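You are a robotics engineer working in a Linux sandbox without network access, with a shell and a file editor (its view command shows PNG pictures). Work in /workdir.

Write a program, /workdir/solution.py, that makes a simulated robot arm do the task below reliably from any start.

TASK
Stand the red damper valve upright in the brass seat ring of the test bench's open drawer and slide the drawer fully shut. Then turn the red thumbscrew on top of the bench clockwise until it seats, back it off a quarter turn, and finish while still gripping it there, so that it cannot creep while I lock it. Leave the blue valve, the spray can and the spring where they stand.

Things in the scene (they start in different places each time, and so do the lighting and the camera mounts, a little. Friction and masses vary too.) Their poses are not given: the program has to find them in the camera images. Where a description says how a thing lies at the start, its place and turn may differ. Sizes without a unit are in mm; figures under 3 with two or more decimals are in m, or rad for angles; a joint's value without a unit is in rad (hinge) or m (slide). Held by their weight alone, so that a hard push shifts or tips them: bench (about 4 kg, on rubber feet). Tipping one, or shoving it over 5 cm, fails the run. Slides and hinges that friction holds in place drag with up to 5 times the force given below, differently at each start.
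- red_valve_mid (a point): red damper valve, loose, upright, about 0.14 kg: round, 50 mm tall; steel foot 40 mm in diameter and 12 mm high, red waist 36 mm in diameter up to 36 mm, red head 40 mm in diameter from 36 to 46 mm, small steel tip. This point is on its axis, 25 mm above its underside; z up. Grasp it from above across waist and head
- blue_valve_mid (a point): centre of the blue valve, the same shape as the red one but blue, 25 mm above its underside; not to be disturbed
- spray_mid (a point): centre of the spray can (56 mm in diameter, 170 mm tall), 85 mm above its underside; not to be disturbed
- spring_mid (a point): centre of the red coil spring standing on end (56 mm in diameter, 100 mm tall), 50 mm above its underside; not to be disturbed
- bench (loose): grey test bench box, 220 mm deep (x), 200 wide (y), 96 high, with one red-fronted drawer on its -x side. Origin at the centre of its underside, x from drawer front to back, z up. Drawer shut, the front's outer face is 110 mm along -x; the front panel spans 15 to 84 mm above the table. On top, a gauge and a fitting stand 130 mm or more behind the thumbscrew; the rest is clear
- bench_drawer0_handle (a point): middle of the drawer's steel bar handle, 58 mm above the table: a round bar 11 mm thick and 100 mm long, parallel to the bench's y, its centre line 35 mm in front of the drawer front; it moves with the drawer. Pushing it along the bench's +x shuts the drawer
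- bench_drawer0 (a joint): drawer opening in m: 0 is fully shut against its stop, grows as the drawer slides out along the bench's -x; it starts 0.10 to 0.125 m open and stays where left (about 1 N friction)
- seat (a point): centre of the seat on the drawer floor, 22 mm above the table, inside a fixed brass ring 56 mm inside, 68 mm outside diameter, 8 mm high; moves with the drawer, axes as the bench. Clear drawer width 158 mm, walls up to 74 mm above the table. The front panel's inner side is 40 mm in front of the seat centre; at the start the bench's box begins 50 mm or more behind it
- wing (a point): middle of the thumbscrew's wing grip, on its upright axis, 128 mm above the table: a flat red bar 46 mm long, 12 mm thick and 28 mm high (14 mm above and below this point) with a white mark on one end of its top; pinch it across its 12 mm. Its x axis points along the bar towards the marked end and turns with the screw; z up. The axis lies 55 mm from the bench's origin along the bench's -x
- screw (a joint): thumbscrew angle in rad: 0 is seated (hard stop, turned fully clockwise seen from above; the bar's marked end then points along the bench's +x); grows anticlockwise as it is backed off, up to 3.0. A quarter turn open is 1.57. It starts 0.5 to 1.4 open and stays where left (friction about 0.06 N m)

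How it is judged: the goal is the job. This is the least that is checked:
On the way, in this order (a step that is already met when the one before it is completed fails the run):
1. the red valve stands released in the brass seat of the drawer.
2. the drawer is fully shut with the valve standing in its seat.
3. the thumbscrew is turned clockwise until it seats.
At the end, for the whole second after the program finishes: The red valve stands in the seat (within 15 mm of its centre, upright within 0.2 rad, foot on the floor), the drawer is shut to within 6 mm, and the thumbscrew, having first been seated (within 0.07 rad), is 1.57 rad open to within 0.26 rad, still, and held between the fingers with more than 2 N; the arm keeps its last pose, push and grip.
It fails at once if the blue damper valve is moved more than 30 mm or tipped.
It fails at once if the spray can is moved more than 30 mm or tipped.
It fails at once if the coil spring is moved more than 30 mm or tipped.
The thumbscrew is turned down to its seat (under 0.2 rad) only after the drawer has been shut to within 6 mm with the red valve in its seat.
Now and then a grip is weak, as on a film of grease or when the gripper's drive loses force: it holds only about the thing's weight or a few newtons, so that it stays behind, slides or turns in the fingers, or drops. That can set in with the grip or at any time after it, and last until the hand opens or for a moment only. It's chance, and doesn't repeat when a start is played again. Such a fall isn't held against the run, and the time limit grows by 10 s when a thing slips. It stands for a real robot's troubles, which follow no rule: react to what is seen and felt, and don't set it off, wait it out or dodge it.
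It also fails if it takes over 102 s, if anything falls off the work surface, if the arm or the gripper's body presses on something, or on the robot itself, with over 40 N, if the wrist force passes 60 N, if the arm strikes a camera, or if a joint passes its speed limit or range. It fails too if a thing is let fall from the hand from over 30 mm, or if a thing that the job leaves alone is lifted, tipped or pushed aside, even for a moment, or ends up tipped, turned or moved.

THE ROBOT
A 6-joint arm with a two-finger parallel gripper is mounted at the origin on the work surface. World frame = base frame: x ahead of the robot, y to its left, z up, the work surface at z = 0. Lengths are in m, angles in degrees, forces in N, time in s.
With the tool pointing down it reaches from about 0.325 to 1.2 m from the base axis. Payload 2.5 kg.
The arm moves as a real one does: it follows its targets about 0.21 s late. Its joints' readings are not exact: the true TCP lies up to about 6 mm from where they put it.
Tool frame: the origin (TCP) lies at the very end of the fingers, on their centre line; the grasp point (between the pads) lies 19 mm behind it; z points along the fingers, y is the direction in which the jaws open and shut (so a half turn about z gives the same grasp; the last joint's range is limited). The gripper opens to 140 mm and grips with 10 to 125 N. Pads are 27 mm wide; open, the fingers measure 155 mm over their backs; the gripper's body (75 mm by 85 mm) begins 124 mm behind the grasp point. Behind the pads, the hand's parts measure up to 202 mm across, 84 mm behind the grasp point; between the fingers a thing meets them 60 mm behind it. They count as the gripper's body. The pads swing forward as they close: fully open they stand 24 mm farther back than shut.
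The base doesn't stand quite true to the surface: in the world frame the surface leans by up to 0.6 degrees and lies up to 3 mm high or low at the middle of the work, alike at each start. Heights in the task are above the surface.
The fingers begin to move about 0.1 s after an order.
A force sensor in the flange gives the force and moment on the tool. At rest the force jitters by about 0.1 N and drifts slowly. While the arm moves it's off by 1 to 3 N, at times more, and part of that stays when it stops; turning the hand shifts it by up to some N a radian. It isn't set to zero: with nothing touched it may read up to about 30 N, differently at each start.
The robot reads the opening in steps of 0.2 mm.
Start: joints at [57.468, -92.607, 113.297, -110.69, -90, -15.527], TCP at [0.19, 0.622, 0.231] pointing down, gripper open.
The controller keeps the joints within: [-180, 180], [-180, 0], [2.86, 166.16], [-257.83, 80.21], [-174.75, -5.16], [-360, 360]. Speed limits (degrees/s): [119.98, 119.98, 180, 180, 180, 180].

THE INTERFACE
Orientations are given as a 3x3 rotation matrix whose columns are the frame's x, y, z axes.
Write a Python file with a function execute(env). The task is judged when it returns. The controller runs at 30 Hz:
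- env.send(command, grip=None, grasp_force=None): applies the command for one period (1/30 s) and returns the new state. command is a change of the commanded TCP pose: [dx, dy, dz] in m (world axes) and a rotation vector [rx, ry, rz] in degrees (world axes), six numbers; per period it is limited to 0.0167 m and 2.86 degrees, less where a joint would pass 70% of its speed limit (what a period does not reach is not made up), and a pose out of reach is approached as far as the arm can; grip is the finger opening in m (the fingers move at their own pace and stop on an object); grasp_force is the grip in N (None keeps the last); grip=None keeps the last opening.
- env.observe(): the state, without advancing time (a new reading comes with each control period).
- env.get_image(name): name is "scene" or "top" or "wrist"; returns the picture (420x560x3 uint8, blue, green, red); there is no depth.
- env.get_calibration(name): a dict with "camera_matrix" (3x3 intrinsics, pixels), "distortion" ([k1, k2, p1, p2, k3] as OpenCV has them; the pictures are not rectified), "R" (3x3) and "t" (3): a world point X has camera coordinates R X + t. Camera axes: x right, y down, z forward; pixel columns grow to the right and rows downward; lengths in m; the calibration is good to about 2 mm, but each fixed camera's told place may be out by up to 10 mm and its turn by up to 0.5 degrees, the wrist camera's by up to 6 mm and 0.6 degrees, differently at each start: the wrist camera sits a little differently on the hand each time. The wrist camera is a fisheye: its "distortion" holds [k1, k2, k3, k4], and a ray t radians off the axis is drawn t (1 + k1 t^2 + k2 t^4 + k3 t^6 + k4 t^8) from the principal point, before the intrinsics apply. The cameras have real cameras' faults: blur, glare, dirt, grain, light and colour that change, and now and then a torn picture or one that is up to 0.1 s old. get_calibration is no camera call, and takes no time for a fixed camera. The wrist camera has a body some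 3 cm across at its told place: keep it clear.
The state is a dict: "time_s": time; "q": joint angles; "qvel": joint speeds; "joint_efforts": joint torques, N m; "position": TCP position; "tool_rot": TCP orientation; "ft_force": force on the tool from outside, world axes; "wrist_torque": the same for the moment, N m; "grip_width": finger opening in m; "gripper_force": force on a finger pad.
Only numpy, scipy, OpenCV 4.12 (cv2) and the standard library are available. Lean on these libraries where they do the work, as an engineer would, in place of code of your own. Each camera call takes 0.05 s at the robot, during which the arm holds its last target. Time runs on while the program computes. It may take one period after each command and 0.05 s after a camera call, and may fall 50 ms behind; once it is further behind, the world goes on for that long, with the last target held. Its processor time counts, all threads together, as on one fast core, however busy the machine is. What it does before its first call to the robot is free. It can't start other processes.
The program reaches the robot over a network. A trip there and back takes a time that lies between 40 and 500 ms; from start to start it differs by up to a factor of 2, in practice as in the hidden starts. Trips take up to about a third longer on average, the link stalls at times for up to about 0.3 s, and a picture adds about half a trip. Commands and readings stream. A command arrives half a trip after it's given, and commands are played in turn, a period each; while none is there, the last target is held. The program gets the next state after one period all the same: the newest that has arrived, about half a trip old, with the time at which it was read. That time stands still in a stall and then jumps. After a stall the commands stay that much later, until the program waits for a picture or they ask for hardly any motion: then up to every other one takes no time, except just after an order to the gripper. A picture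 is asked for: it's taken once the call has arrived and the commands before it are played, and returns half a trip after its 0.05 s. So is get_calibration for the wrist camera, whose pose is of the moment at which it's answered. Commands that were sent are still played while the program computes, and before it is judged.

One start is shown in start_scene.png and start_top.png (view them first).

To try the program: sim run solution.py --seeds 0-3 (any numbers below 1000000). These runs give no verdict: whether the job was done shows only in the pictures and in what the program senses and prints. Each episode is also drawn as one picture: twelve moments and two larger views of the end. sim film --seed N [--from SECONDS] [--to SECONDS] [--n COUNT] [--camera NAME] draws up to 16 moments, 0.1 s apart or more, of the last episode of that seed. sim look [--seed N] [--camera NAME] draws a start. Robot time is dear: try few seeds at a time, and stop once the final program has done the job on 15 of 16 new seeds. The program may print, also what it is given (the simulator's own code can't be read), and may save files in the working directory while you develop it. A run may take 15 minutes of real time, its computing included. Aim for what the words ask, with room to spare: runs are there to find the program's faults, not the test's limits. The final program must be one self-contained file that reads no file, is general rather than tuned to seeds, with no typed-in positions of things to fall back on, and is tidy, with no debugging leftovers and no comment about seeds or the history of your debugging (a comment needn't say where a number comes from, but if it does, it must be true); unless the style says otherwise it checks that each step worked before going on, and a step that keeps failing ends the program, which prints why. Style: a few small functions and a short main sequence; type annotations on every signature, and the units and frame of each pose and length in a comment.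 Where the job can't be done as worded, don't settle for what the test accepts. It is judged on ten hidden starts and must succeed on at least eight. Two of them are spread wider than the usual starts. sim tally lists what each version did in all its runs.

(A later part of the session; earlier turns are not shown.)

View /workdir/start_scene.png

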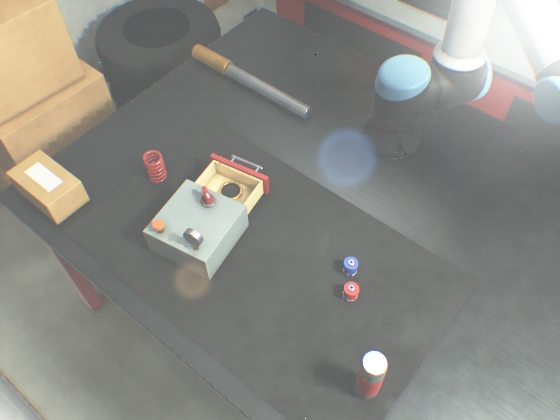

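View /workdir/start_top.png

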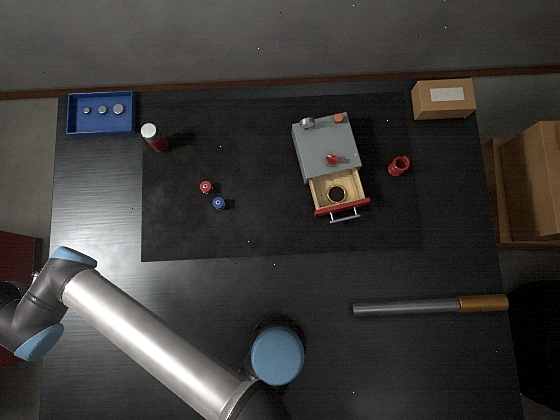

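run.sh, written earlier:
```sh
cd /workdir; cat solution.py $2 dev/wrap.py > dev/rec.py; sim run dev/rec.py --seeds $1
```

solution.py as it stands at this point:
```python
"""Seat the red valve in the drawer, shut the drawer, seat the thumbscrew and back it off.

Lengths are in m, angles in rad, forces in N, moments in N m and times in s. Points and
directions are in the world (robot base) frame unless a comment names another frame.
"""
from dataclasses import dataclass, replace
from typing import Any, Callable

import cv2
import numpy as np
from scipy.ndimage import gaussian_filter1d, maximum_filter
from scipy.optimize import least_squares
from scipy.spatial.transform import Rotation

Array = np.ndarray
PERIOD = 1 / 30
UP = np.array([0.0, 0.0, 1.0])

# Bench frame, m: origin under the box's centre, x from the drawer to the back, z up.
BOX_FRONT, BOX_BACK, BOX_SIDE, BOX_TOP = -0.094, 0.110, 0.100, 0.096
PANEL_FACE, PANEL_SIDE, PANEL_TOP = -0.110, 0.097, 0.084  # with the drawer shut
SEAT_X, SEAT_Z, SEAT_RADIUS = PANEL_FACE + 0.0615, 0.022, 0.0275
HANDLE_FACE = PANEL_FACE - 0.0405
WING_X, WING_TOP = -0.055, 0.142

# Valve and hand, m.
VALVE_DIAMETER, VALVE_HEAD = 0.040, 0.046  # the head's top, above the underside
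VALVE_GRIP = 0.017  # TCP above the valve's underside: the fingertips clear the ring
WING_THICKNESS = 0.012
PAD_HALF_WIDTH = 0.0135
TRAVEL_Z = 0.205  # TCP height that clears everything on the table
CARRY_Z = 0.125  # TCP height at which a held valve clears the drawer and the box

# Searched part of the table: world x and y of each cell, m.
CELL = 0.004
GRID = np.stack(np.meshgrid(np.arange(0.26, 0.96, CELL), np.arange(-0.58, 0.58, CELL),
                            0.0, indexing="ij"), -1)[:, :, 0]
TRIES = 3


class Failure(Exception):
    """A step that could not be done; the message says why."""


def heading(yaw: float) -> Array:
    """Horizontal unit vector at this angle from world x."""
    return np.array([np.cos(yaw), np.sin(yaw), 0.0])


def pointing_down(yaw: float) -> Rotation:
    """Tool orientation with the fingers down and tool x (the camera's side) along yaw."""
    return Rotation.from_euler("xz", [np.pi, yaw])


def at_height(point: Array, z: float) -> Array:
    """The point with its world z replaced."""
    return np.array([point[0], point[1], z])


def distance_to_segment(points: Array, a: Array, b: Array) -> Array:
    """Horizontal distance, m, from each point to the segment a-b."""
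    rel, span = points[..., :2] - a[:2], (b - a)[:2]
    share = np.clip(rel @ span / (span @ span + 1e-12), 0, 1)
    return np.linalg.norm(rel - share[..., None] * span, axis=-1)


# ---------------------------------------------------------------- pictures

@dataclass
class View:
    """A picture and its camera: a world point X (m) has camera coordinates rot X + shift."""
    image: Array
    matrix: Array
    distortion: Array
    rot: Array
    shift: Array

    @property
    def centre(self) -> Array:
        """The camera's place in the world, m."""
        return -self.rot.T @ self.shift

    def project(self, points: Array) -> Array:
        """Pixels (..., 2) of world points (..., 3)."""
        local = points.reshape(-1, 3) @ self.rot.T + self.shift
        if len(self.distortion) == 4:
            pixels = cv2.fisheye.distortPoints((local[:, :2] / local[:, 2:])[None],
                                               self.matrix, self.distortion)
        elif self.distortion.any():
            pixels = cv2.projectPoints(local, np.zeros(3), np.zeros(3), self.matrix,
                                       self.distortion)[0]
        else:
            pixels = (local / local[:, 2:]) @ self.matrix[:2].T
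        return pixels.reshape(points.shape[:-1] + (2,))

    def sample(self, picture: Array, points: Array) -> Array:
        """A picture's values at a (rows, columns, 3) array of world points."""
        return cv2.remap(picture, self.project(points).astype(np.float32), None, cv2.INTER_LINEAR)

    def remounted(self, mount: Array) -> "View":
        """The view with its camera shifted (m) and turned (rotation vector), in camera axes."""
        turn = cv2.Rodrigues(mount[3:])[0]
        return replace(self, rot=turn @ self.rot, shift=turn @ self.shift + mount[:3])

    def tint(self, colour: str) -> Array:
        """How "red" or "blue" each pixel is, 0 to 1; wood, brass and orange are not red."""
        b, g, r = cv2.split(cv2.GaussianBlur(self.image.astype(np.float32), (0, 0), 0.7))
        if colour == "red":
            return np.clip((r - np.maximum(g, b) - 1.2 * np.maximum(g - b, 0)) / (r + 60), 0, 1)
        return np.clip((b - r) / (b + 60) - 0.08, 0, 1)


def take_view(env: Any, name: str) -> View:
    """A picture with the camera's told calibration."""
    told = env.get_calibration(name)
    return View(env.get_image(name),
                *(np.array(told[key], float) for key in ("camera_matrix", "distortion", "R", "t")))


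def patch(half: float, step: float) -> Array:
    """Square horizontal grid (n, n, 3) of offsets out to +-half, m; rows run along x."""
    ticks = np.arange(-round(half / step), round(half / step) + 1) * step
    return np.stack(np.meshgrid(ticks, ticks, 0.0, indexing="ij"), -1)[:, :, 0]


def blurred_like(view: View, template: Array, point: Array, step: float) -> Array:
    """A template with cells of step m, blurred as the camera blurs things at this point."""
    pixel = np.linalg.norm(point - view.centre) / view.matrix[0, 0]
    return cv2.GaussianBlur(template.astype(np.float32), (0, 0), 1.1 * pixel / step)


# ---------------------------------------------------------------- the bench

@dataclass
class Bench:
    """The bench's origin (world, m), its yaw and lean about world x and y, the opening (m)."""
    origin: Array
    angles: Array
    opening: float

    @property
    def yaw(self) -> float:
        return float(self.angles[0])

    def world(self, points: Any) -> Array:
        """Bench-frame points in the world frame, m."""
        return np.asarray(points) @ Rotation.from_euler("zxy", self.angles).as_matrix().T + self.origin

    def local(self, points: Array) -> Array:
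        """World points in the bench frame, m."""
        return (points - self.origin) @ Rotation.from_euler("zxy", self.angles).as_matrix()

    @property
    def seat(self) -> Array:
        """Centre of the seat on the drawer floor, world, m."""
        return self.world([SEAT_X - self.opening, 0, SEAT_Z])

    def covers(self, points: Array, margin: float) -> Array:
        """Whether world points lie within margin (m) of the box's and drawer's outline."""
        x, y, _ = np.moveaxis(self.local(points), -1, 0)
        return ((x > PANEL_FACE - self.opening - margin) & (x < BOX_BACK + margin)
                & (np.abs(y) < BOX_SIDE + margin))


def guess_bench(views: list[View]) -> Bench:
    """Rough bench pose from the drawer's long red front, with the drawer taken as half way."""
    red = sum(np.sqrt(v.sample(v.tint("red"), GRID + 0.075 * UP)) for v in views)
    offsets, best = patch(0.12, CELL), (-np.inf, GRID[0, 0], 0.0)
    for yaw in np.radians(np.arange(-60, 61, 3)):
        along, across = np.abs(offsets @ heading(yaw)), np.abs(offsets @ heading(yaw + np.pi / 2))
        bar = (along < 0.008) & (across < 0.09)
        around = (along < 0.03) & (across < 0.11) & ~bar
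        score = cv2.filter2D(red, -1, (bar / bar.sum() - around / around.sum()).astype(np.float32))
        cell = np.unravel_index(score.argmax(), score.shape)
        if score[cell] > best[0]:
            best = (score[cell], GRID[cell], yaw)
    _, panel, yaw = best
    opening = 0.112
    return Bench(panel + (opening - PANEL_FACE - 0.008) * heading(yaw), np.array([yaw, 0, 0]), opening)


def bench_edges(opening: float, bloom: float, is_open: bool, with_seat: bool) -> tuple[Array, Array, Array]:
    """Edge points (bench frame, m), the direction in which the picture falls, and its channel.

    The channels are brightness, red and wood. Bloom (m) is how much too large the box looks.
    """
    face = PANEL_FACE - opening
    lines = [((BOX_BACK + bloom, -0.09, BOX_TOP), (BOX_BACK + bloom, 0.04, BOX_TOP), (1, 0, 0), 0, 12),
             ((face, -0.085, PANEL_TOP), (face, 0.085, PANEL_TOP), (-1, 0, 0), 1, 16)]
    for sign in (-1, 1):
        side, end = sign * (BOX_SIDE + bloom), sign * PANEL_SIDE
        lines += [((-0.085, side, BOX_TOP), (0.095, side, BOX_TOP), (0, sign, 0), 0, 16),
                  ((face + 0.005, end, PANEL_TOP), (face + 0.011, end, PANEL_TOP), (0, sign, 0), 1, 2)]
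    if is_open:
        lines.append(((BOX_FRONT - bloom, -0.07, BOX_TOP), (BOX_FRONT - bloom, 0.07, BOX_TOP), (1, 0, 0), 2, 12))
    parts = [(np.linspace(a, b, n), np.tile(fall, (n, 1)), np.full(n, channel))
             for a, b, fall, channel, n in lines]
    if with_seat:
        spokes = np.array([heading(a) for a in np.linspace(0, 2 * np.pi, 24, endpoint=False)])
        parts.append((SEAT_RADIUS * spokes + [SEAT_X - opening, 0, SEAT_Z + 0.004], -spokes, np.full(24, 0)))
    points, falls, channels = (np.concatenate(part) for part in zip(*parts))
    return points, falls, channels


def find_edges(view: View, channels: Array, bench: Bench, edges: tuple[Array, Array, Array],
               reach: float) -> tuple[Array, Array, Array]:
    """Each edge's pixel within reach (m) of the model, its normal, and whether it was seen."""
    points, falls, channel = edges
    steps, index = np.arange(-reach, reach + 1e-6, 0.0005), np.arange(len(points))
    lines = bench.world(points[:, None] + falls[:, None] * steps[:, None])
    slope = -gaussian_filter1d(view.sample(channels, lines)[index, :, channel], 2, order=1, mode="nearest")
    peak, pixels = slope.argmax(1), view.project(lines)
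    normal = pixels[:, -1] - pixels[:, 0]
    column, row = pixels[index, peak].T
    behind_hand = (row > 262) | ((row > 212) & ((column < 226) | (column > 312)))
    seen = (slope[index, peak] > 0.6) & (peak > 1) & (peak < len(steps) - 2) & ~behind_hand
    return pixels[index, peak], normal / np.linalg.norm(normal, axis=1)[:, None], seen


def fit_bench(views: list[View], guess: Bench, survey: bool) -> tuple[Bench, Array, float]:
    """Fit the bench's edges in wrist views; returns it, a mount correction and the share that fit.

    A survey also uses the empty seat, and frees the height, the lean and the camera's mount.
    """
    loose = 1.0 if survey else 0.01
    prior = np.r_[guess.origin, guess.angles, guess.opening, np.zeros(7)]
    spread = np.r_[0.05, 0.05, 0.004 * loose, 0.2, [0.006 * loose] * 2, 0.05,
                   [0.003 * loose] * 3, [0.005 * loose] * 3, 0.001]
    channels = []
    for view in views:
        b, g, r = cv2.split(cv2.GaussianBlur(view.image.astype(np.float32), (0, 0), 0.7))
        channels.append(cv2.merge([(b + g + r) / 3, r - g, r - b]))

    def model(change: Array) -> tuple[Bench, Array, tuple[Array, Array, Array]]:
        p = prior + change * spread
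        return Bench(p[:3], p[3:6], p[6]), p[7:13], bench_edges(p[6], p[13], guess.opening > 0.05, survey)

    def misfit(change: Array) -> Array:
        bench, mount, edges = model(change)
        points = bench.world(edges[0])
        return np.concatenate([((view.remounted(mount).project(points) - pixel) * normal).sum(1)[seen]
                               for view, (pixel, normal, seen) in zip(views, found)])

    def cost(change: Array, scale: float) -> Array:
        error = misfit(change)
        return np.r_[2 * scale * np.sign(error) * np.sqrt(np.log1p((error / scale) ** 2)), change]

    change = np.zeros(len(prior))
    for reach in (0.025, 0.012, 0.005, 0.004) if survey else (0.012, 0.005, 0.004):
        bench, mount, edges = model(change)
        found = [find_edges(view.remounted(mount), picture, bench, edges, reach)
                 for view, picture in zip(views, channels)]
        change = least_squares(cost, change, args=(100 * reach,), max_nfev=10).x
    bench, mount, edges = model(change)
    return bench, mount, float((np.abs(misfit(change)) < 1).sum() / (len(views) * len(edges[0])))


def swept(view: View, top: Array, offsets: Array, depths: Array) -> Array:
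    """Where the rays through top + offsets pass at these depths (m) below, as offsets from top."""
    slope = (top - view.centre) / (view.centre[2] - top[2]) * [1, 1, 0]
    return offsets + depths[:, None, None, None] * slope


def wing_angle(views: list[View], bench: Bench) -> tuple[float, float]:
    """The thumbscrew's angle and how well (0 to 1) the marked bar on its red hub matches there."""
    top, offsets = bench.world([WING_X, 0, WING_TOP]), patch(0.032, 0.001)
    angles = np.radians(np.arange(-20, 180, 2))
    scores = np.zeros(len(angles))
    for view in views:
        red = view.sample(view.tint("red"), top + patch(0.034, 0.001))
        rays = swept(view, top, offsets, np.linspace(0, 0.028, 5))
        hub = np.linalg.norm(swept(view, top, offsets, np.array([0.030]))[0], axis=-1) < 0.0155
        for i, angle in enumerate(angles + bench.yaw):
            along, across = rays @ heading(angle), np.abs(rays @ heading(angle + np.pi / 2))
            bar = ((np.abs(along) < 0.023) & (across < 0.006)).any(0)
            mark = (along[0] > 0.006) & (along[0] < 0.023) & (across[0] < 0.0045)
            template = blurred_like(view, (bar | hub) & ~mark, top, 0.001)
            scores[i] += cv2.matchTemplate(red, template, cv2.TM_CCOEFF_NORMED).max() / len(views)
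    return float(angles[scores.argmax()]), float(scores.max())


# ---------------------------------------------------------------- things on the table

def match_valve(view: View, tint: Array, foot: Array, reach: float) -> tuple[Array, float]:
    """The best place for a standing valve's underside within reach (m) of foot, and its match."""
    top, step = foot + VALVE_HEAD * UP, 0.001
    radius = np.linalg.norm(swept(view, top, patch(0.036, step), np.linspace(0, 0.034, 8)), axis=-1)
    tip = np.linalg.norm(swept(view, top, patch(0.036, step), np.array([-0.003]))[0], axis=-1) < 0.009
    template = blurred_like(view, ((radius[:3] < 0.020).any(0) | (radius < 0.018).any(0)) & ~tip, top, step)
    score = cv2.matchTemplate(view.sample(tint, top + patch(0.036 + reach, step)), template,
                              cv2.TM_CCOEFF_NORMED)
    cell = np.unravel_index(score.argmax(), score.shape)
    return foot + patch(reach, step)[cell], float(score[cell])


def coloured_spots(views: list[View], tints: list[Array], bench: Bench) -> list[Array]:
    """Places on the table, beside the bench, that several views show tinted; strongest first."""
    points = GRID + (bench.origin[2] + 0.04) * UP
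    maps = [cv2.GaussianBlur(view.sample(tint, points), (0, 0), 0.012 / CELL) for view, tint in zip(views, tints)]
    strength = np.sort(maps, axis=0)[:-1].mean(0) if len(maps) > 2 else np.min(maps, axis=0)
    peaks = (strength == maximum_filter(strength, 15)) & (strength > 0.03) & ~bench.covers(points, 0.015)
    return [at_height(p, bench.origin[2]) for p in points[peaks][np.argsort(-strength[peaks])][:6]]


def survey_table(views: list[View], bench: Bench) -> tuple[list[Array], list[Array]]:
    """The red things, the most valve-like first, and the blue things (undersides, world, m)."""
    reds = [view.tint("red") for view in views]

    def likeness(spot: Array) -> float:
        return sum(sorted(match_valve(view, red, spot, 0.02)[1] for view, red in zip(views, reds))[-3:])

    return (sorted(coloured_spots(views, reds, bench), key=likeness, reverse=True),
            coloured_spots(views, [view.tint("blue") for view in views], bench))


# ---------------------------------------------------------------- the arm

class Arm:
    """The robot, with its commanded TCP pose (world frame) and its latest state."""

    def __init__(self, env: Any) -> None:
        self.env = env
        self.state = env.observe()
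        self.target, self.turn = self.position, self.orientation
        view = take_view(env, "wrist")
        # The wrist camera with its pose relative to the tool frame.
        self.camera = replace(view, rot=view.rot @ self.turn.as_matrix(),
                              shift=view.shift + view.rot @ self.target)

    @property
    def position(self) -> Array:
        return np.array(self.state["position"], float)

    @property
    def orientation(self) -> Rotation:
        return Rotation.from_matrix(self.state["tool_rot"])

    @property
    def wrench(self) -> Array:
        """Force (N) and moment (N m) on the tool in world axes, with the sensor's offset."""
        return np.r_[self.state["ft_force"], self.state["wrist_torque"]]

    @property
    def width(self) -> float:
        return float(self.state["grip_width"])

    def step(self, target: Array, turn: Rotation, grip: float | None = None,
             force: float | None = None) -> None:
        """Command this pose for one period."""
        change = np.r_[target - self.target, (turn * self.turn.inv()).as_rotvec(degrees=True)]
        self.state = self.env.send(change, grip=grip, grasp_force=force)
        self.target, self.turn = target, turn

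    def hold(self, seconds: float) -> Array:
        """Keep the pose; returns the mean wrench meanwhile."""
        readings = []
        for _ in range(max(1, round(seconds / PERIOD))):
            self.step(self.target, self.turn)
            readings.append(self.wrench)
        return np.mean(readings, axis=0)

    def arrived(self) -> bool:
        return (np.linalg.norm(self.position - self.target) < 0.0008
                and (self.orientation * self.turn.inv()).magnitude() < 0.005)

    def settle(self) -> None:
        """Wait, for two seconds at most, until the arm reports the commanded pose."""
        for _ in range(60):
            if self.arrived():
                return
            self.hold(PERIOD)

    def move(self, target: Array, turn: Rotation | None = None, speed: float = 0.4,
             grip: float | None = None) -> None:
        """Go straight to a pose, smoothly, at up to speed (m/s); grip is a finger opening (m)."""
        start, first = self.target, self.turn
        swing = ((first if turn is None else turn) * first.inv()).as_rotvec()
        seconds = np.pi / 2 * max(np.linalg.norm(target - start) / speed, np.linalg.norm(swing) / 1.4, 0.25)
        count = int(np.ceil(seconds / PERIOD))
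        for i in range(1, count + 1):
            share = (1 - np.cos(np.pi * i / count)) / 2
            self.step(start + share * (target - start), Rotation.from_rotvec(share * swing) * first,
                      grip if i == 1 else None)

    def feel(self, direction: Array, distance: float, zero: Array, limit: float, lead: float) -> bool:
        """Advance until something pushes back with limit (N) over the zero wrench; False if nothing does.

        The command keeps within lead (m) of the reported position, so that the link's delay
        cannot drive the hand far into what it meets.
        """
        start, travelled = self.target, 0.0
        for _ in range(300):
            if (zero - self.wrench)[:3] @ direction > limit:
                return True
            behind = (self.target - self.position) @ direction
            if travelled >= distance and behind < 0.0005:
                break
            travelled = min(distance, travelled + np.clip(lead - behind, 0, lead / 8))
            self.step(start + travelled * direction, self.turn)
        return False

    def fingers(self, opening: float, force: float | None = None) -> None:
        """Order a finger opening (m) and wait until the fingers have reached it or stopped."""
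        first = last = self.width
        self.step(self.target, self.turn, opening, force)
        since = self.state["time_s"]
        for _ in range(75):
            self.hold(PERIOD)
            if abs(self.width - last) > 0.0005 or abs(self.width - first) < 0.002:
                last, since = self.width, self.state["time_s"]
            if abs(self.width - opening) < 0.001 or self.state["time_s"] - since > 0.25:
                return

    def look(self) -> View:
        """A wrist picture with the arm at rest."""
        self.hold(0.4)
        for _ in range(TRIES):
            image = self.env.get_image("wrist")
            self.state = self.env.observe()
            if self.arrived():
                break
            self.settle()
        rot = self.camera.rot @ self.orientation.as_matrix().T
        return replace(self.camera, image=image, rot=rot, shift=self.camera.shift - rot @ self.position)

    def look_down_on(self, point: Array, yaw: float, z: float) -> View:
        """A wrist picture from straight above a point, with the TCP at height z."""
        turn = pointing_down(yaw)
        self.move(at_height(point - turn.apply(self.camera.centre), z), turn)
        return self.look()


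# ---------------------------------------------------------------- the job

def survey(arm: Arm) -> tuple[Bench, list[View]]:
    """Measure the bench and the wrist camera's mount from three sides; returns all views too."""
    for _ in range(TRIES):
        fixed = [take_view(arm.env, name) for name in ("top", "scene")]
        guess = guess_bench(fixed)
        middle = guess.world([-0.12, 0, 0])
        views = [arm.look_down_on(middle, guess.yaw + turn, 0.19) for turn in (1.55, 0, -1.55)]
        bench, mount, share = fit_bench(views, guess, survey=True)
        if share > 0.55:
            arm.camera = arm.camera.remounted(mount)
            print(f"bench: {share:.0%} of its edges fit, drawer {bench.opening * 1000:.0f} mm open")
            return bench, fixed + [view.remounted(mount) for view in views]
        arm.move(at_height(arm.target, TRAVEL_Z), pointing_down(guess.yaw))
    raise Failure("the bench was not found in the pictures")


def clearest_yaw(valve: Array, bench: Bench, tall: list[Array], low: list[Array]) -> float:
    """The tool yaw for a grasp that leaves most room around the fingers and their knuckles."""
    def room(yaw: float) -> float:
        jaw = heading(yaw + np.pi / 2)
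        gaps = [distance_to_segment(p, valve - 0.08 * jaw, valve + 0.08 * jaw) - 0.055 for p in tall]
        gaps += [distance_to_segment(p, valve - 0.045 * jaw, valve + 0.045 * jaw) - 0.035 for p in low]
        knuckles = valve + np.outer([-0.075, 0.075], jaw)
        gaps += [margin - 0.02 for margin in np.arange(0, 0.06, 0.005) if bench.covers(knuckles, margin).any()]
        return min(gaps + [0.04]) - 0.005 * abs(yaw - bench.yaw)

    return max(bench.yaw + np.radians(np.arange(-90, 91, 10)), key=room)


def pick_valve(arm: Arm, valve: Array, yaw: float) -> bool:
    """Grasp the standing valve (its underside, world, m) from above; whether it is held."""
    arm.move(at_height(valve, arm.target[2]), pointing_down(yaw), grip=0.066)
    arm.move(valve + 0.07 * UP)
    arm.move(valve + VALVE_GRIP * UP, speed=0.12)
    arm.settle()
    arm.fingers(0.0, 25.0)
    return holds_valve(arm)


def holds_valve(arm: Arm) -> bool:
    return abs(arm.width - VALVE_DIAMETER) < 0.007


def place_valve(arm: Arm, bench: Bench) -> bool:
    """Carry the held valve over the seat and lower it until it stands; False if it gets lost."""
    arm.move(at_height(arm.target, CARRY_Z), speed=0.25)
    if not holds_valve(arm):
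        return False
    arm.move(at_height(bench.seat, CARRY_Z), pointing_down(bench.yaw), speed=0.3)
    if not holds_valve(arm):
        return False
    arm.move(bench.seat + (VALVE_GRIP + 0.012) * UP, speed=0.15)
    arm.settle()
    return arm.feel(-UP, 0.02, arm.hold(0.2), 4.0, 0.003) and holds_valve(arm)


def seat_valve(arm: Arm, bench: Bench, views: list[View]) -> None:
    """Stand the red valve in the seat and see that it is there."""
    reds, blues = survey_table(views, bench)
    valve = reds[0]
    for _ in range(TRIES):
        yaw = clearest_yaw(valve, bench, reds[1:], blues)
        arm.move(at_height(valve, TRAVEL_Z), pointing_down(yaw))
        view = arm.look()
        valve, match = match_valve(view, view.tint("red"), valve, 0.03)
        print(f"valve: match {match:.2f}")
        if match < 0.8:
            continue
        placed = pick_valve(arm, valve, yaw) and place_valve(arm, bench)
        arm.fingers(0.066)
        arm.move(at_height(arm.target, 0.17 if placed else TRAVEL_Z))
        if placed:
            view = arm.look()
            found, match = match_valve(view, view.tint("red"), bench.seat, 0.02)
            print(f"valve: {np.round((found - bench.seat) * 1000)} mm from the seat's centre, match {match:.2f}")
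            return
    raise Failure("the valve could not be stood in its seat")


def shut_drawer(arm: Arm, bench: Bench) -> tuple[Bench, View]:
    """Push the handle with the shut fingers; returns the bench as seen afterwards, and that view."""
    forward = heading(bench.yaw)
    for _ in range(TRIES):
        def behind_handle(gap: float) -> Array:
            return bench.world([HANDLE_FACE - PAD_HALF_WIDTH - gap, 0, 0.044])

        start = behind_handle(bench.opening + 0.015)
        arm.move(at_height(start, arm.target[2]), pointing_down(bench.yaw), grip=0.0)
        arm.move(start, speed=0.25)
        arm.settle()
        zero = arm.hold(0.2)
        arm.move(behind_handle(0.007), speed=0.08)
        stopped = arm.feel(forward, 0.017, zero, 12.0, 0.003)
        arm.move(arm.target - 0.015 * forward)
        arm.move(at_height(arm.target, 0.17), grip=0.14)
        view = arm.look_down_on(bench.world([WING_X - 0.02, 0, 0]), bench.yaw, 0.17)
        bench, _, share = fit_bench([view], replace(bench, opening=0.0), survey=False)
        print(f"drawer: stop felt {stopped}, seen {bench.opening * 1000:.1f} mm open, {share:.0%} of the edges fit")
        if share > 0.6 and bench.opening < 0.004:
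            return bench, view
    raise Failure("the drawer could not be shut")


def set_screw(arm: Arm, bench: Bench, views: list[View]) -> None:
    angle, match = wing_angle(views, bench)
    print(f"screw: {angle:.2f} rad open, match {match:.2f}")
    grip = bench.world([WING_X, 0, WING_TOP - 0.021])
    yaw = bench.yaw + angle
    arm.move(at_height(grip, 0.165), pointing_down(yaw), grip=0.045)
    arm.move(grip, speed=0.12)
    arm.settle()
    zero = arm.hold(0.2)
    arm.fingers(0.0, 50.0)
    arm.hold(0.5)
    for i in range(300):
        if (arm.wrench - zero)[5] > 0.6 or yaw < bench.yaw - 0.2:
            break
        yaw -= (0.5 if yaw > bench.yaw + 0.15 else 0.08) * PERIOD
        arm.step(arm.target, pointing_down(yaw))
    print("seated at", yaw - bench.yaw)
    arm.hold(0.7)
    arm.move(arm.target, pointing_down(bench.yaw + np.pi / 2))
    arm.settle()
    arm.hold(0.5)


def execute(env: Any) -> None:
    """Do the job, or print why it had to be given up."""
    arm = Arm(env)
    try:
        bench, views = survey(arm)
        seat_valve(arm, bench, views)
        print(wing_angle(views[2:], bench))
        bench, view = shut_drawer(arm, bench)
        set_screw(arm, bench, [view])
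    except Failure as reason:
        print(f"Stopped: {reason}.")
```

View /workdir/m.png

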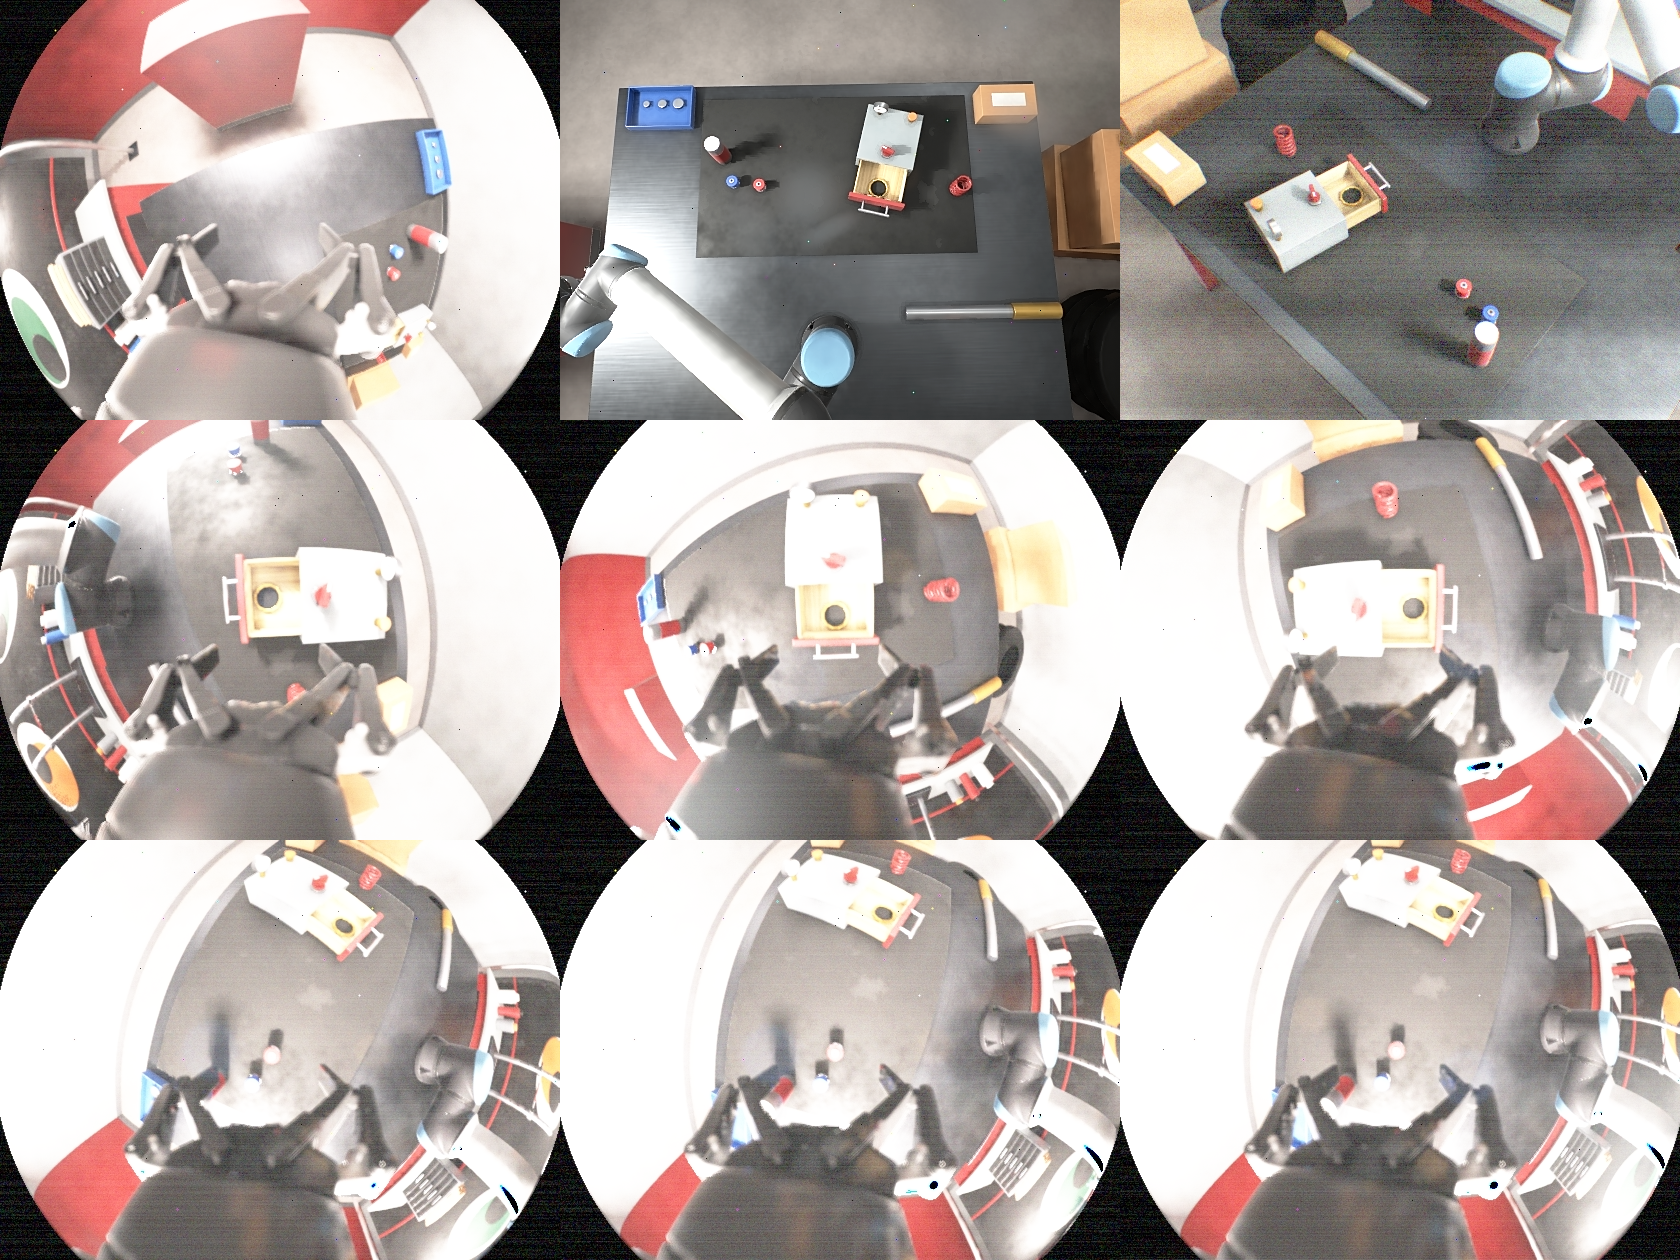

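```bash
cd /workdir; cat > dev/load.py <<'E'
import sys;sys.path.insert(0,'.')
from solution import *
import glob,pickle,time
np.set_printoptions(precision=1,suppress=True,linewidth=160)
def V(c,i): return View(i,*(np.array(c[k],float) for k in ("camera_matrix", "distortion", "R", "t")))
def load(f):
    d=pickle.load(open(f,'rb'))
    if isinstance(d,dict): return [V(*x) for x in d['f']],[V(w[3],w[1]) for w in [d['w'][i] for i in(4,3,2,0,7)]]
    log,im=d;F=[];W=[];cal={}
    for n,i,s in im:
        if isinstance(i,str):
            cal[n]=s
            if n=='wrist':
                v=V(s,None);s0=log[0][2];cam=replace(v,rot=v.rot@s0['tool_rot'],shift=v.shift+v.rot@s0['position'])
        elif n!='wrist':F.append(V(cal[n],i))
        else:
            rot=cam.rot@np.array(s['tool_rot']).T;W.append(replace(cam,image=i,rot=rot,shift=cam.shift-rot@s['position']))
    return F,[w for w in W if w.centre[1]<0.62]
E
cat > dev/t3.py <<'E'
from load import *
rows=[]
for f in sorted(glob.glob('data/[cr]*.pkl')):
    F,W=load(f);b,m,q=fit_bench(W[:3],guess_bench(F),True);W=[w.remounted(m) for w in W]
    r,bl=survey_table(F+W[:3],b);print(f,m*1e3,r[0]*1e3,[round(match_valve(v,v.tint('red'),r[0],.024)[1],2) for v in F+W[:5]])
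    P=r[0]+.046*UP+patch(.06,.0005)
    rows.append(np.hstack([v.sample(v.image,P) for v in F+W[:2]+W[3:5]]))
cv2.imwrite('m.png',np.vstack(rows))
E
python3 dev/t3.py
```

View /workdir/m.png

```text
data/c38149.pkl [ 2.2 -0.3 -0.3 -6.5 -2.1 -0.8] [428.  348.    0.5] [0.95, 0.95, 0.94, 0.51, 0.63, 0.91, 0.94]
data/c53358.pkl [ 0.6 -3.1  1.5 -5.9 -1.8 -0.4] [640.  144.   -3.6] [0.93, 0.9, 0.93, 0.73, 0.13, 0.93, 0.97]
data/c63373.pkl [ 1.2 -5.2  0.8 -2.2  1.   0.2] [580.  272.   -3.2] [0.95, 0.89, 0.96, 0.95, 0.59, 0.94, 0.95]
data/r201499.pkl [-4.1  2.2  0.8 -2.6 -0.8 -0.1] [484.  112.   -0.6] [0.92, 0.96, 0.96, 0.95, 0.89, 0.94, 0.0]
data/r541107.pkl [ 3.1  2.7 -1.  -4.  -7.6 -1.6] [552.  228.    2.7] [0.94, 0.96, 0.78, 0.78, 0.29, 0.51, 0.42]
```

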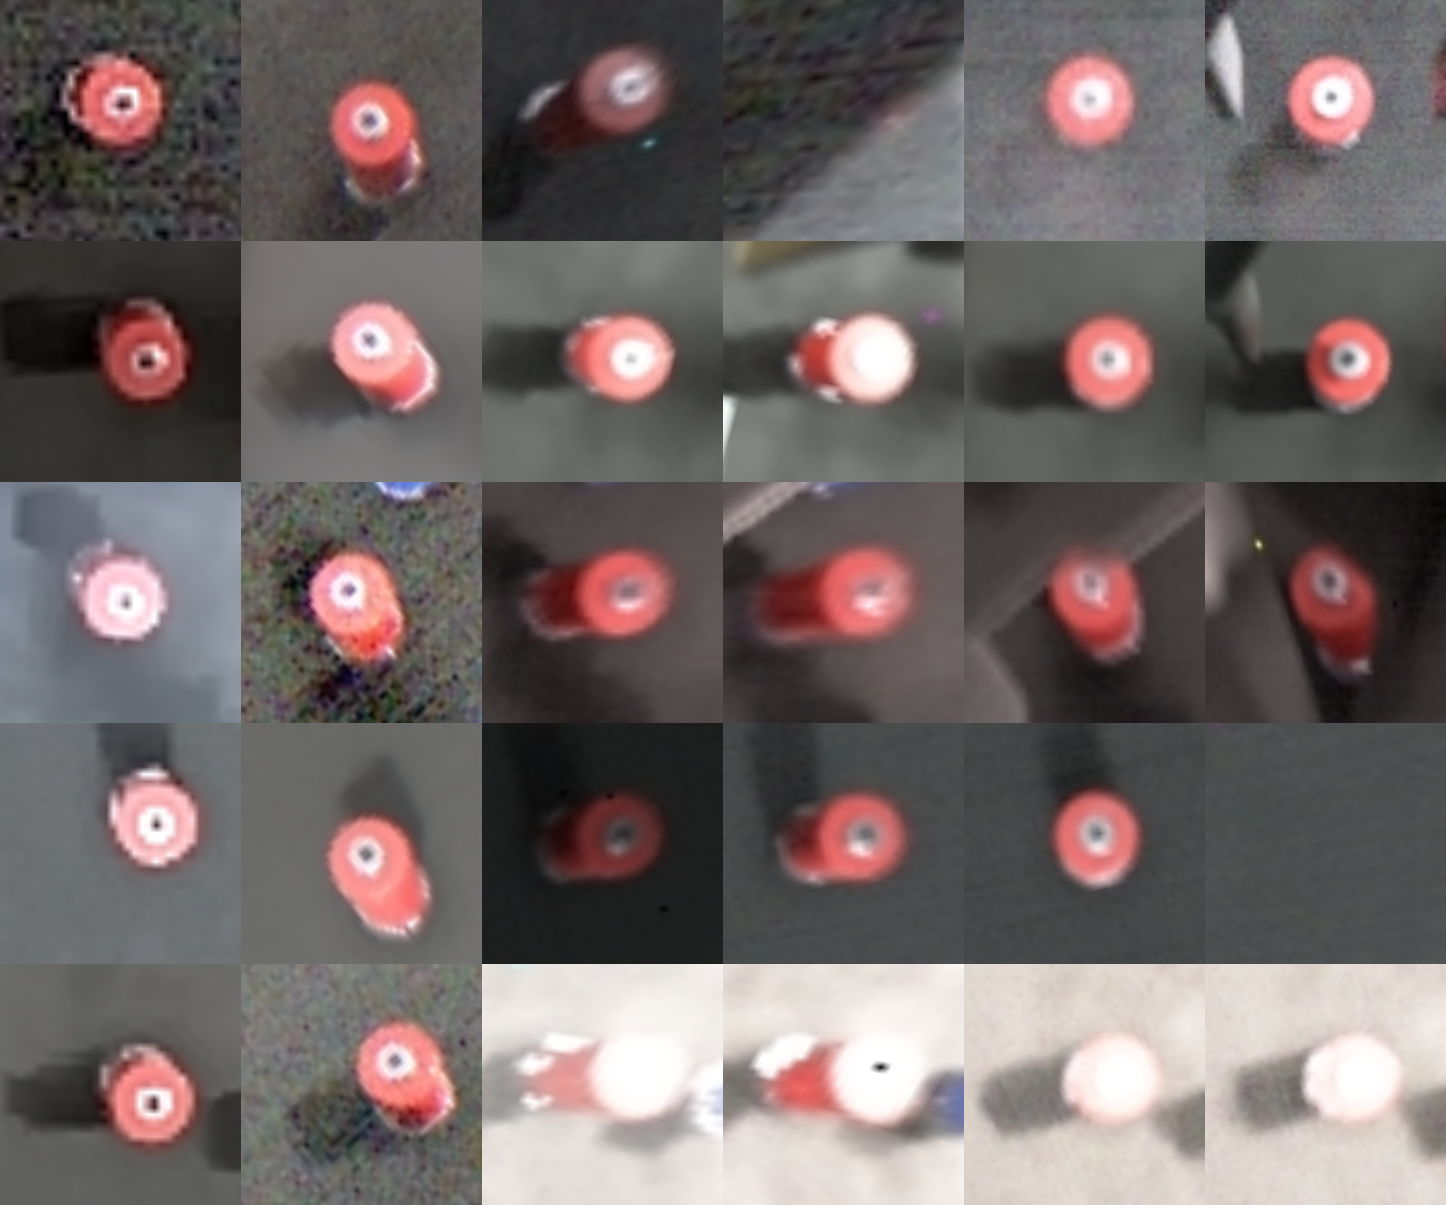

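```bash
cd /workdir; python3 - <<'E'
s=open('/workdir/solution.py').read()
a=s.index("def coloured_spots");b=s.index("# ---------------------------------------------------------------- the arm")
s=s[:a]+'''def coloured_spots(views: list[View], tints: list[Array], bench: Bench) -> list[Array]:
    """Places on the table or the drawer's floor that several views show tinted; strongest first."""
    points = GRID + (bench.origin[2] + 0.04) * UP
    maps = [cv2.GaussianBlur(view.sample(tint, points), (0, 0), 0.012 / CELL) for view, tint in zip(views, tints)]
    strength = np.sort(maps, axis=0)[:-1].mean(0)
    peaks = (strength == maximum_filter(strength, 15)) & (strength > 0.025)
    peaks &= ~bench.covers(points, 0.015) | bench.in_drawer(points)
    return [bench.floor_under(p) for p in points[peaks][np.argsort(-strength[peaks])][:6]]


def red_things(views: list[View], bench: Bench) -> list[Array]:
    """Undersides (world, m) of the red things, the one most like a standing valve first."""
    reds = [view.tint("red") for view in views]

    def likeness(spot: Array) -> float:
        return sum(sorted(match_valve(view, red, spot, 0.02)[1] for view, red in zip(views, reds))[-3:])

    return sorted(coloured_spots(views, reds, bench), key=likeness, reverse=True)


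'''+s[b:]
s=s.replace('''                & (np.abs(y) < BOX_SIDE + margin))
''','''                & (np.abs(y) < BOX_SIDE + margin))

    def in_drawer(self, points: Array) -> Array:
        """Whether world points lie over the part of the drawer's floor that is pulled out."""
        x, y, _ = np.moveaxis(self.local(points), -1, 0)
        return (x > SEAT_X - self.opening - 0.03) & (x < BOX_FRONT) & (np.abs(y) < 0.075)

    def floor_under(self, point: Array) -> Array:
        """The point (world, m) brought onto the table or the drawer's floor."""
        return self.world(at_height(self.local(point), SEAT_Z if self.in_drawer(point) else 0.0))
''')
a=s.index("def clearest_yaw")
s=s[:a]+'''def locate_valve(arm: Arm, near: Array, yaw: float) -> Array | None:
    """The underside (world, m) of the red valve if it stands near this point.

    Glare can wash the valve out from one direction, so it is viewed from the sides if need be.
    """
    best = (near, 0.0)
    for side in ([0, 0, 0], [0, 0.13, 0], [0, -0.13, 0]):
        view = arm.look_down_on(near + side, yaw, TRAVEL_Z)
        best = max(best, match_valve(view, view.tint("red"), near, 0.03), key=lambda match: match[1])
        if best[1] > 0.86:
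            break
    print(f"valve: seen at {np.round(best[0][:2], 3)} m, match {best[1]:.2f}")
    return best[0] if best[1] > 0.8 else None


def clearest_yaw(valve: Array, bench: Bench, tall: list[Array], low: list[Array]) -> float:
    """The tool yaw for a grasp that leaves most room around the fingers and their knuckles."""
    def room(yaw: float) -> float:
        jaw = heading(yaw + np.pi / 2)
        gaps = [distance_to_segment(p, valve - 0.08 * jaw, valve + 0.08 * jaw) - 0.055 for p in tall]
        gaps += [distance_to_segment(p, valve - 0.045 * jaw, valve + 0.045 * jaw) - 0.035 for p in low]
        knuckles = valve + np.outer([-0.075, 0.075], jaw)
        gaps += [margin - 0.02 for margin in np.arange(0, 0.06, 0.005) if bench.covers(knuckles, margin).any()]
        return min(gaps + [0.04]) - 0.005 * abs(yaw - bench.yaw)

    if bench.in_drawer(valve):
        return bench.yaw
    return max(bench.yaw + np.radians(np.arange(-90, 91, 10)), key=room)


def holds_valve(arm: Arm) -> bool:
    return abs(arm.width - VALVE_DIAMETER) < 0.007


def pick_valve(arm: Arm, valve: Array, yaw: float) -> bool:
    """Grasp the standing valve (its underside, world, m) from above; whether it is held."""
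    arm.move(at_height(valve, TRAVEL_Z), pointing_down(yaw), grip=VALVE_OPENING)
    arm.move(valve + 0.065 * UP)
    arm.move(valve + VALVE_GRIP * UP, speed=0.12)
    arm.settle()
    arm.fingers(0.0, 20.0)
    return holds_valve(arm)


def place_valve(arm: Arm, bench: Bench, tall: list[Array]) -> bool:
    """Carry the held valve over the seat and lower it until it stands; False if it gets lost."""
    in_the_way = any(distance_to_segment(p, arm.target, bench.seat) < 0.075
                     for p in tall + [bench.world([WING_X, 0, 0])])
    z = TRAVEL_Z if in_the_way else CARRY_Z
    for target, turn in ((at_height(arm.target, z), arm.turn),
                         (at_height(bench.seat, z), pointing_down(bench.yaw)),
                         (bench.seat + (VALVE_GRIP + 0.028) * UP, pointing_down(bench.yaw))):
        arm.move(target, turn, speed=0.25, unless=lambda: not holds_valve(arm))
        if not holds_valve(arm):
            return False
    arm.settle()
    return arm.feel(-UP, 0.035, 3.0) and holds_valve(arm)


def seat_valve(arm: Arm, bench: Bench, views: list[View]) -> None:
    """Stand the red valve in the seat, finding it anew if it slips, and see that it is there."""
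    reds = red_things(views, bench)
    if not reds:
        raise Failure("the red valve was not found in the pictures")
    near, tall = reds[0], reds[1:]
    low = coloured_spots(views, [view.tint("blue") for view in views], bench)
    for _ in range(TRIES + 2):
        yaw = clearest_yaw(near, bench, tall, low)
        valve = locate_valve(arm, near, yaw)
        if valve is None:
            raise Failure("the red valve is not seen standing")
        if np.linalg.norm(valve - bench.seat) < 0.009:
            print(f"valve: stands {np.linalg.norm(valve - bench.seat) * 1000:.0f} mm from the seat's centre")
            return
        placed = pick_valve(arm, valve, yaw) and place_valve(arm, bench, tall)
        lost_at = arm.position
        arm.fingers(VALVE_OPENING)
        arm.move(at_height(arm.target, TRAVEL_Z))
        near = bench.seat
        if not placed:
            print("valve: slipped from the fingers")
            arm.fingers(FULLY_OPEN)
            views = [arm.look_down_on(lost_at + side, bench.yaw, TRAVEL_Z) for side in ([0, 0.05, 0], [0, -0.05, 0])]
            views.append(take_view(arm.env, "scene"))
            near = next((p for p in red_things(views, bench) if all(np.linalg.norm(p - t) > 0.05 for t in tall)), valve)
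    raise Failure("the valve could not be stood in its seat")


def shut_drawer(arm: Arm, bench: Bench) -> tuple[Bench, View]:
    """Push the handle with the shut fingers; returns the bench as seen afterwards, and that view."""
    for _ in range(TRIES):
        forward = heading(bench.yaw)
        shut = bench.world([HANDLE_FACE - PAD_HALF_WIDTH, 0, 0.044])  # TCP with the drawer at its stop
        start = shut - (bench.opening + 0.015) * forward
        arm.move(at_height(start, arm.target[2]), pointing_down(bench.yaw), grip=0.0)
        arm.move(start, speed=0.25)
        arm.move(shut - 0.005 * forward, speed=0.08)
        arm.settle()
        stopped = arm.feel(forward, 0.014, 7.0)
        arm.move(arm.target - 0.015 * forward)
        arm.move(at_height(arm.target, WING_LOOK_Z))
        bench, view = look_at_bench(arm, replace(bench, opening=0.0))
        print(f"drawer: stop {'felt' if stopped else 'not felt'}, seen {bench.opening * 1000:.1f} mm open")
        if stopped and bench.opening < 0.004:
            return bench, view
    raise Failure("the drawer could not be shut")


def look_at_bench(arm: Arm, bench: Bench) -> tuple[Bench, View]:
    """Measure the bench anew from above the thumbscrew, in case it has shifted."""
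    arm.step(arm.target, arm.turn, grip=FULLY_OPEN)
    for back in (0.02, 0.04, 0.0):
        view = arm.look_down_on(bench.world([WING_X - back, 0, 0]), bench.yaw, WING_LOOK_Z)
        seen, _, share = fit_bench([view], bench, survey=False)
        if share > 0.6:
            return seen, view
    raise Failure("the bench could not be measured again")


def holds_wing(arm: Arm) -> bool:
    """Whether the pads press firmly on the wing and lie flat on it, so that it turns with them."""
    return 0.005 < arm.width < WING_THICKNESS + 0.001 and arm.state["gripper_force"] > 0.3 * WING_FORCE


def grip_wing(arm: Arm, bench: Bench, angle: float) -> Array:
    """Pinch the wing, which is angle open; returns the wrench read just before touching it."""
    grip = bench.world([WING_X, 0, WING_TOP - 0.021])
    arm.move(at_height(grip, WING_LOOK_Z), pointing_down(bench.yaw + angle), grip=0.045)
    arm.move(grip, speed=0.12)
    arm.settle()
    zero = arm.hold(0.2)
    arm.fingers(0.0, WING_FORCE)
    return zero


def turn_wing(arm: Arm, yaw: float, zero: Array, lead: float) -> str:
    """Turn the held wing towards a tool yaw; returns "arrived", "stopped" or "slipped".

    The command keeps within lead (rad) of the reported yaw, and the hand gives way to side forces.
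    """
    sense = np.sign(yaw - yaw_of(arm.turn))
    for _ in range(300):
        load = arm.wrench - zero
        if not holds_wing(arm):
            return "slipped"
        if -sense * load[5] > STOP_MOMENT:
            return "stopped"
        if sense * (yaw - yaw_of(arm.orientation)) < 0.02:
            return "arrived"
        commanded = yaw_of(arm.turn)
        room = min(lead - sense * (commanded - yaw_of(arm.orientation)), sense * (yaw - commanded))
        give = 0.00012 * PERIOD * (load[:3] - np.clip(load[:3], -2, 2))
        arm.step(arm.target + give, pointing_down(commanded + sense * np.clip(room, 0, lead / 10)))
    raise Failure("the thumbscrew does not turn")


def set_screw(arm: Arm, bench: Bench, views: list[View]) -> None:
    """Seat the thumbscrew, back it off a quarter turn and keep hold; grips anew if it slips."""
    seated = None  # tool yaw at the screw's stop
    for _ in range(TRIES + 1):
        angle, match = wing_angle(views, bench)
        print(f"screw: seen {angle:.2f} rad open, match {match:.2f}")
        zero = grip_wing(arm, bench, angle)
        if seated is None:
            result = turn_wing(arm, bench.yaw + min(0.07, angle - 0.01), zero, 0.2)
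            if result == "arrived":
                result = turn_wing(arm, bench.yaw - 0.2, zero, 0.025)
            if result == "stopped" and abs(yaw_of(arm.orientation) - bench.yaw) < 0.08:
                seated = yaw_of(arm.orientation)
                print(f"screw: stop felt {seated - bench.yaw:+.3f} rad from the bench's x axis")
        if seated is not None and turn_wing(arm, seated + np.pi / 2, zero, 0.2) == "arrived":
            arm.settle()
            arm.hold(0.3)
            if holds_wing(arm):
                print(f"screw: held {yaw_of(arm.orientation) - seated:.2f} rad open with {arm.state['gripper_force']:.0f} N")
                return
        print("screw: slipped in the fingers")
        arm.fingers(0.06)
        arm.move(at_height(arm.target, WING_LOOK_Z))
        bench, view = look_at_bench(arm, bench)
        views = [view]
    raise Failure("the thumbscrew could not be seated and backed off")


def execute(env: Any) -> None:
    """Do the job, or print why it had to be given up."""
    arm = Arm(env)
    try:
        bench, views = survey(arm)
        seat_valve(arm, bench, views)
        bench, view = shut_drawer(arm, bench)
        set_screw(arm, bench, [view])
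    except Failure as reason:
        print(f"Stopped: {reason}.")
'''
s=s.replace('''WING_THICKNESS = 0.012
''','''VALVE_OPENING, FULLY_OPEN = 0.066, 0.140  # finger openings
WING_THICKNESS = 0.012
''').replace('''# Searched part''','''WING_LOOK_Z = 0.17  # TCP height that clears the wing
WING_FORCE = 50.0  # N
STOP_MOMENT = 0.5  # N m: more than the screw's friction, so its stop

# Searched part''').replace("box\n\nWING_LOOK_Z","box\nWING_LOOK_Z")
s=s.replace('''def at_height''','''def yaw_of(turn: Rotation) -> float:
    """Direction of tool x about world z, from -pi/2 to 3 pi/2."""
    x, y, _ = turn.apply([1, 0, 0])
    return float(np.arctan2(-x, y) + np.pi / 2)


def at_height''')
s=s.replace('''             grip: float | None = None) -> None:
        """Go straight to a pose, smoothly, at up to speed (m/s); grip is a finger opening (m)."""''','''             grip: float | None = None, unless: Callable[[], bool] = lambda: False) -> None:
        """Go straight to a pose at up to speed (m/s), with a finger opening (m), unless told to stop."""''')
s=s.replace('''        for i in range(1, count + 1):
            share''','''        for i in range(1, count + 1):
            if unless():
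                return
            share''')
a=s.index("    def feel");b=s.index("    def fingers")
s=s[:a]+'''    def feel(self, direction: Array, distance: float, limit: float) -> bool:
        """Advance from rest until the resistance has grown by limit (N); False if it never does.

        The command keeps within 2 mm of the reported position, so that the link's delay cannot
        drive the hand far into what it meets.
        """
        zero, start, travelled, lead = self.hold(0.2), self.target, 0.0, 0.002
        slack = (self.target - self.position) @ direction
        for _ in range(450):
            if (zero - self.wrench)[:3] @ direction > limit:
                return True
            behind = (self.target - self.position) @ direction - slack
            if travelled >= distance and behind < 0.0005:
                break
            travelled = min(distance, travelled + np.clip(lead - behind, 0, lead / 7))
            self.step(start + travelled * direction, self.turn)
        return False

'''+s[b:]
open('/workdir/solution.py','w').write(s)
E
sed -i 's/r,bl=survey_table(F+W\[:3\],b)/r=red_things(F+W[:3],b)/' dev/t3.py; python3 dev/t3.py && bash dev/run.sh 0,2,3,5,6,7
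```

```text
data/c38149.pkl [ 2.2 -0.3 -0.3 -6.5 -2.1 -0.8] [427.9 348.2   3.4] [0.95, 0.95, 0.94, 0.56, 0.63, 0.92, 0.94]
data/c53358.pkl [ 0.6 -3.1  1.5 -5.9 -1.8 -0.4] [639.8 144.4  -1.1] [0.94, 0.91, 0.93, 0.73, 0.13, 0.94, 0.97]
data/c63373.pkl [ 1.2 -5.2  0.8 -2.2  1.   0.2] [579.9 272.2  -0.4] [0.95, 0.89, 0.96, 0.96, 0.58, 0.95, 0.95]
data/r201499.pkl [-4.1  2.2  0.8 -2.6 -0.8 -0.1] [484.1 112.2   0.2] [0.92, 0.96, 0.96, 0.95, 0.89, 0.94, 0.0]
data/r541107.pkl [ 3.1  2.7 -1.  -4.  -7.6 -1.6] [552.2 228.1   2.7] [0.94, 0.96, 0.78, 0.78, 0.3, 0.51, 0.42]
seed 0: ran (17.57 s, 0.42 s of it while the program computed)
  peaks (forces smoothed over 0.04 s; joint_speed as a share of its limit): {'wrist_N': 2.0, 'joint_speed': 0.49}
  printed:
    [10.7] bench: 74% of its edges fit, drawer 117 mm open
    [16.2] valve: seen at [0.551 0.24 ] m, match 0.66
    [16.2] Stopped: the red valve is not seen standing.
    /workdir/data/r983699.pkl
seed 2: ran (47.49 s, 0.52 s of it while the program computed)
  peaks (forces smoothed over 0.04 s; joint_speed as a share of its limit): {'wrist_N': 33.61, 'joint_speed': 0.54}
  printed:
    [10.1] bench: 86% of its edges fit, drawer 114 mm open
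    [11.7] valve: seen at [0.497 0.095] m, match 0.95
    [25.5] valve: seen at [ 0.509 -0.088] m, match 0.98
    [25.5] valve: stands 1 mm from the seat's centre
    [33.9] drawer: stop felt, seen 0.0 mm open
    [33.9] screw: seen 1.19 rad open, match 0.97
    [41.9] screw: stop felt -0.009 rad from the bench's x axis
    [46.0] screw: held 1.57 rad open with 52 N
    /workdir/data/r595317.pkl
seed 3: ran (50.33 s, 0.46 s of it while the program computed)
  peaks (forces smoothed over 0.04 s; joint_speed as a share of its limit): {'wrist_N': 28.21, 'joint_speed': 0.47}
  printed:
    [10.5] bench: 88% of its edges fit, drawer 101 mm open
    [13.5] valve: seen at [0.363 0.37 ] m, match 0.90
    [29.4] valve: seen at [ 0.525 -0.147] m, match 0.95
    [29.4] valve: stands 2 mm from the seat's centre
    [37.5] drawer: stop felt, seen -0.2 mm open
    [37.5] screw: seen 0.91 rad open, match 0.98
    [44.6] screw: stop felt -0.017 rad from the bench's x axis
    [48.9] screw: held 1.57 rad open with 52 N
    /workdir/data/r207115.pkl
seed 5: ran (53.83 s, 0.7 s of it while the program computed)
  peaks (forces smoothed over 0.04 s; joint_speed as a share of its limit): {'wrist_N': 32.33, 'joint_speed': 0.46}
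  printed:
    [10.3] bench: 89% of its edges fit, drawer 100 mm open
    [12.8] valve: seen at [0.573 0.277] m, match 0.90
    [27.0] valve: seen at [ 0.566 -0.101] m, match 0.94
    [27.0] valve: stands 1 mm from the seat's centre
    [34.8] drawer: stop felt, seen 0.5 mm open
    [34.9] screw: seen 0.84 rad open, match 0.99
    [42.0] screw: stop felt -0.035 rad from the bench's x axis
    [42.4] screw: slipped in the fingers
    [44.5] screw: seen 0.14 rad open, match 0.98
    [52.4] screw: held 1.57 rad open with 51 N
    /workdir/data/r320347.pkl
seed 6: ran (51.73 s, 0.49 s of it while the program computed)
  peaks (forces smoothed over 0.04 s; joint_speed as a share of its limit): {'wrist_N': 33.37, 'joint_speed': 0.46}
  printed:
    [10.1] bench: 87% of its edges fit, drawer 124 mm open
    [12.7] valve: seen at [0.417 0.351] m, match 0.95
    [28.2] valve: seen at [ 0.526 -0.017] m, match 0.92
    [28.2] valve: stands 1 mm from the seat's centre
    [36.9] drawer: stop felt, seen 0.6 mm open
    [37.0] screw: seen 1.08 rad open, match 0.93
    [45.4] screw: stop felt -0.036 rad from the bench's x axis
    [50.3] screw: held 1.57 rad open with 52 N
    /workdir/data/r47083.pkl
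seed 7: ran (54.05 s, 0.5 s of it while the program computed)
  peaks (forces smoothed over 0.04 s; joint_speed as a share of its limit): {'wrist_N': 22.41, 'joint_speed': 0.49}
  printed:
    [10.7] bench: 85% of its edges fit, drawer 106 mm open
    [13.3] valve: seen at [0.495 0.318] m, match 0.94
    [30.2] valve: seen at [ 0.507 -0.126] m, match 0.94
    [30.2] valve: stands 2 mm from the seat's centre
    [38.7] drawer: stop felt, seen -0.3 mm open
    [38.8] screw: seen 1.29 rad open, match 0.95
    [48.1] screw: stop felt -0.028 rad from the bench's x axis
    [52.6] screw: held 1.57 rad open with 51 N
    /workdir/data/r692816.pkl
seed 0 drawn, picture: /workdir/pics/film_12_0.png
seed 2 drawn, picture: /workdir/pics/film_12_2.png
seed 3 drawn, picture: /workdir/pics/film_12_3.png
seed 5 drawn, picture: /workdir/pics/film_12_5.png
seed 6 drawn, picture: /workdir/pics/film_12_6.png
seed 7 drawn, picture: /workdir/pics/film_12_7.png
6 run
```

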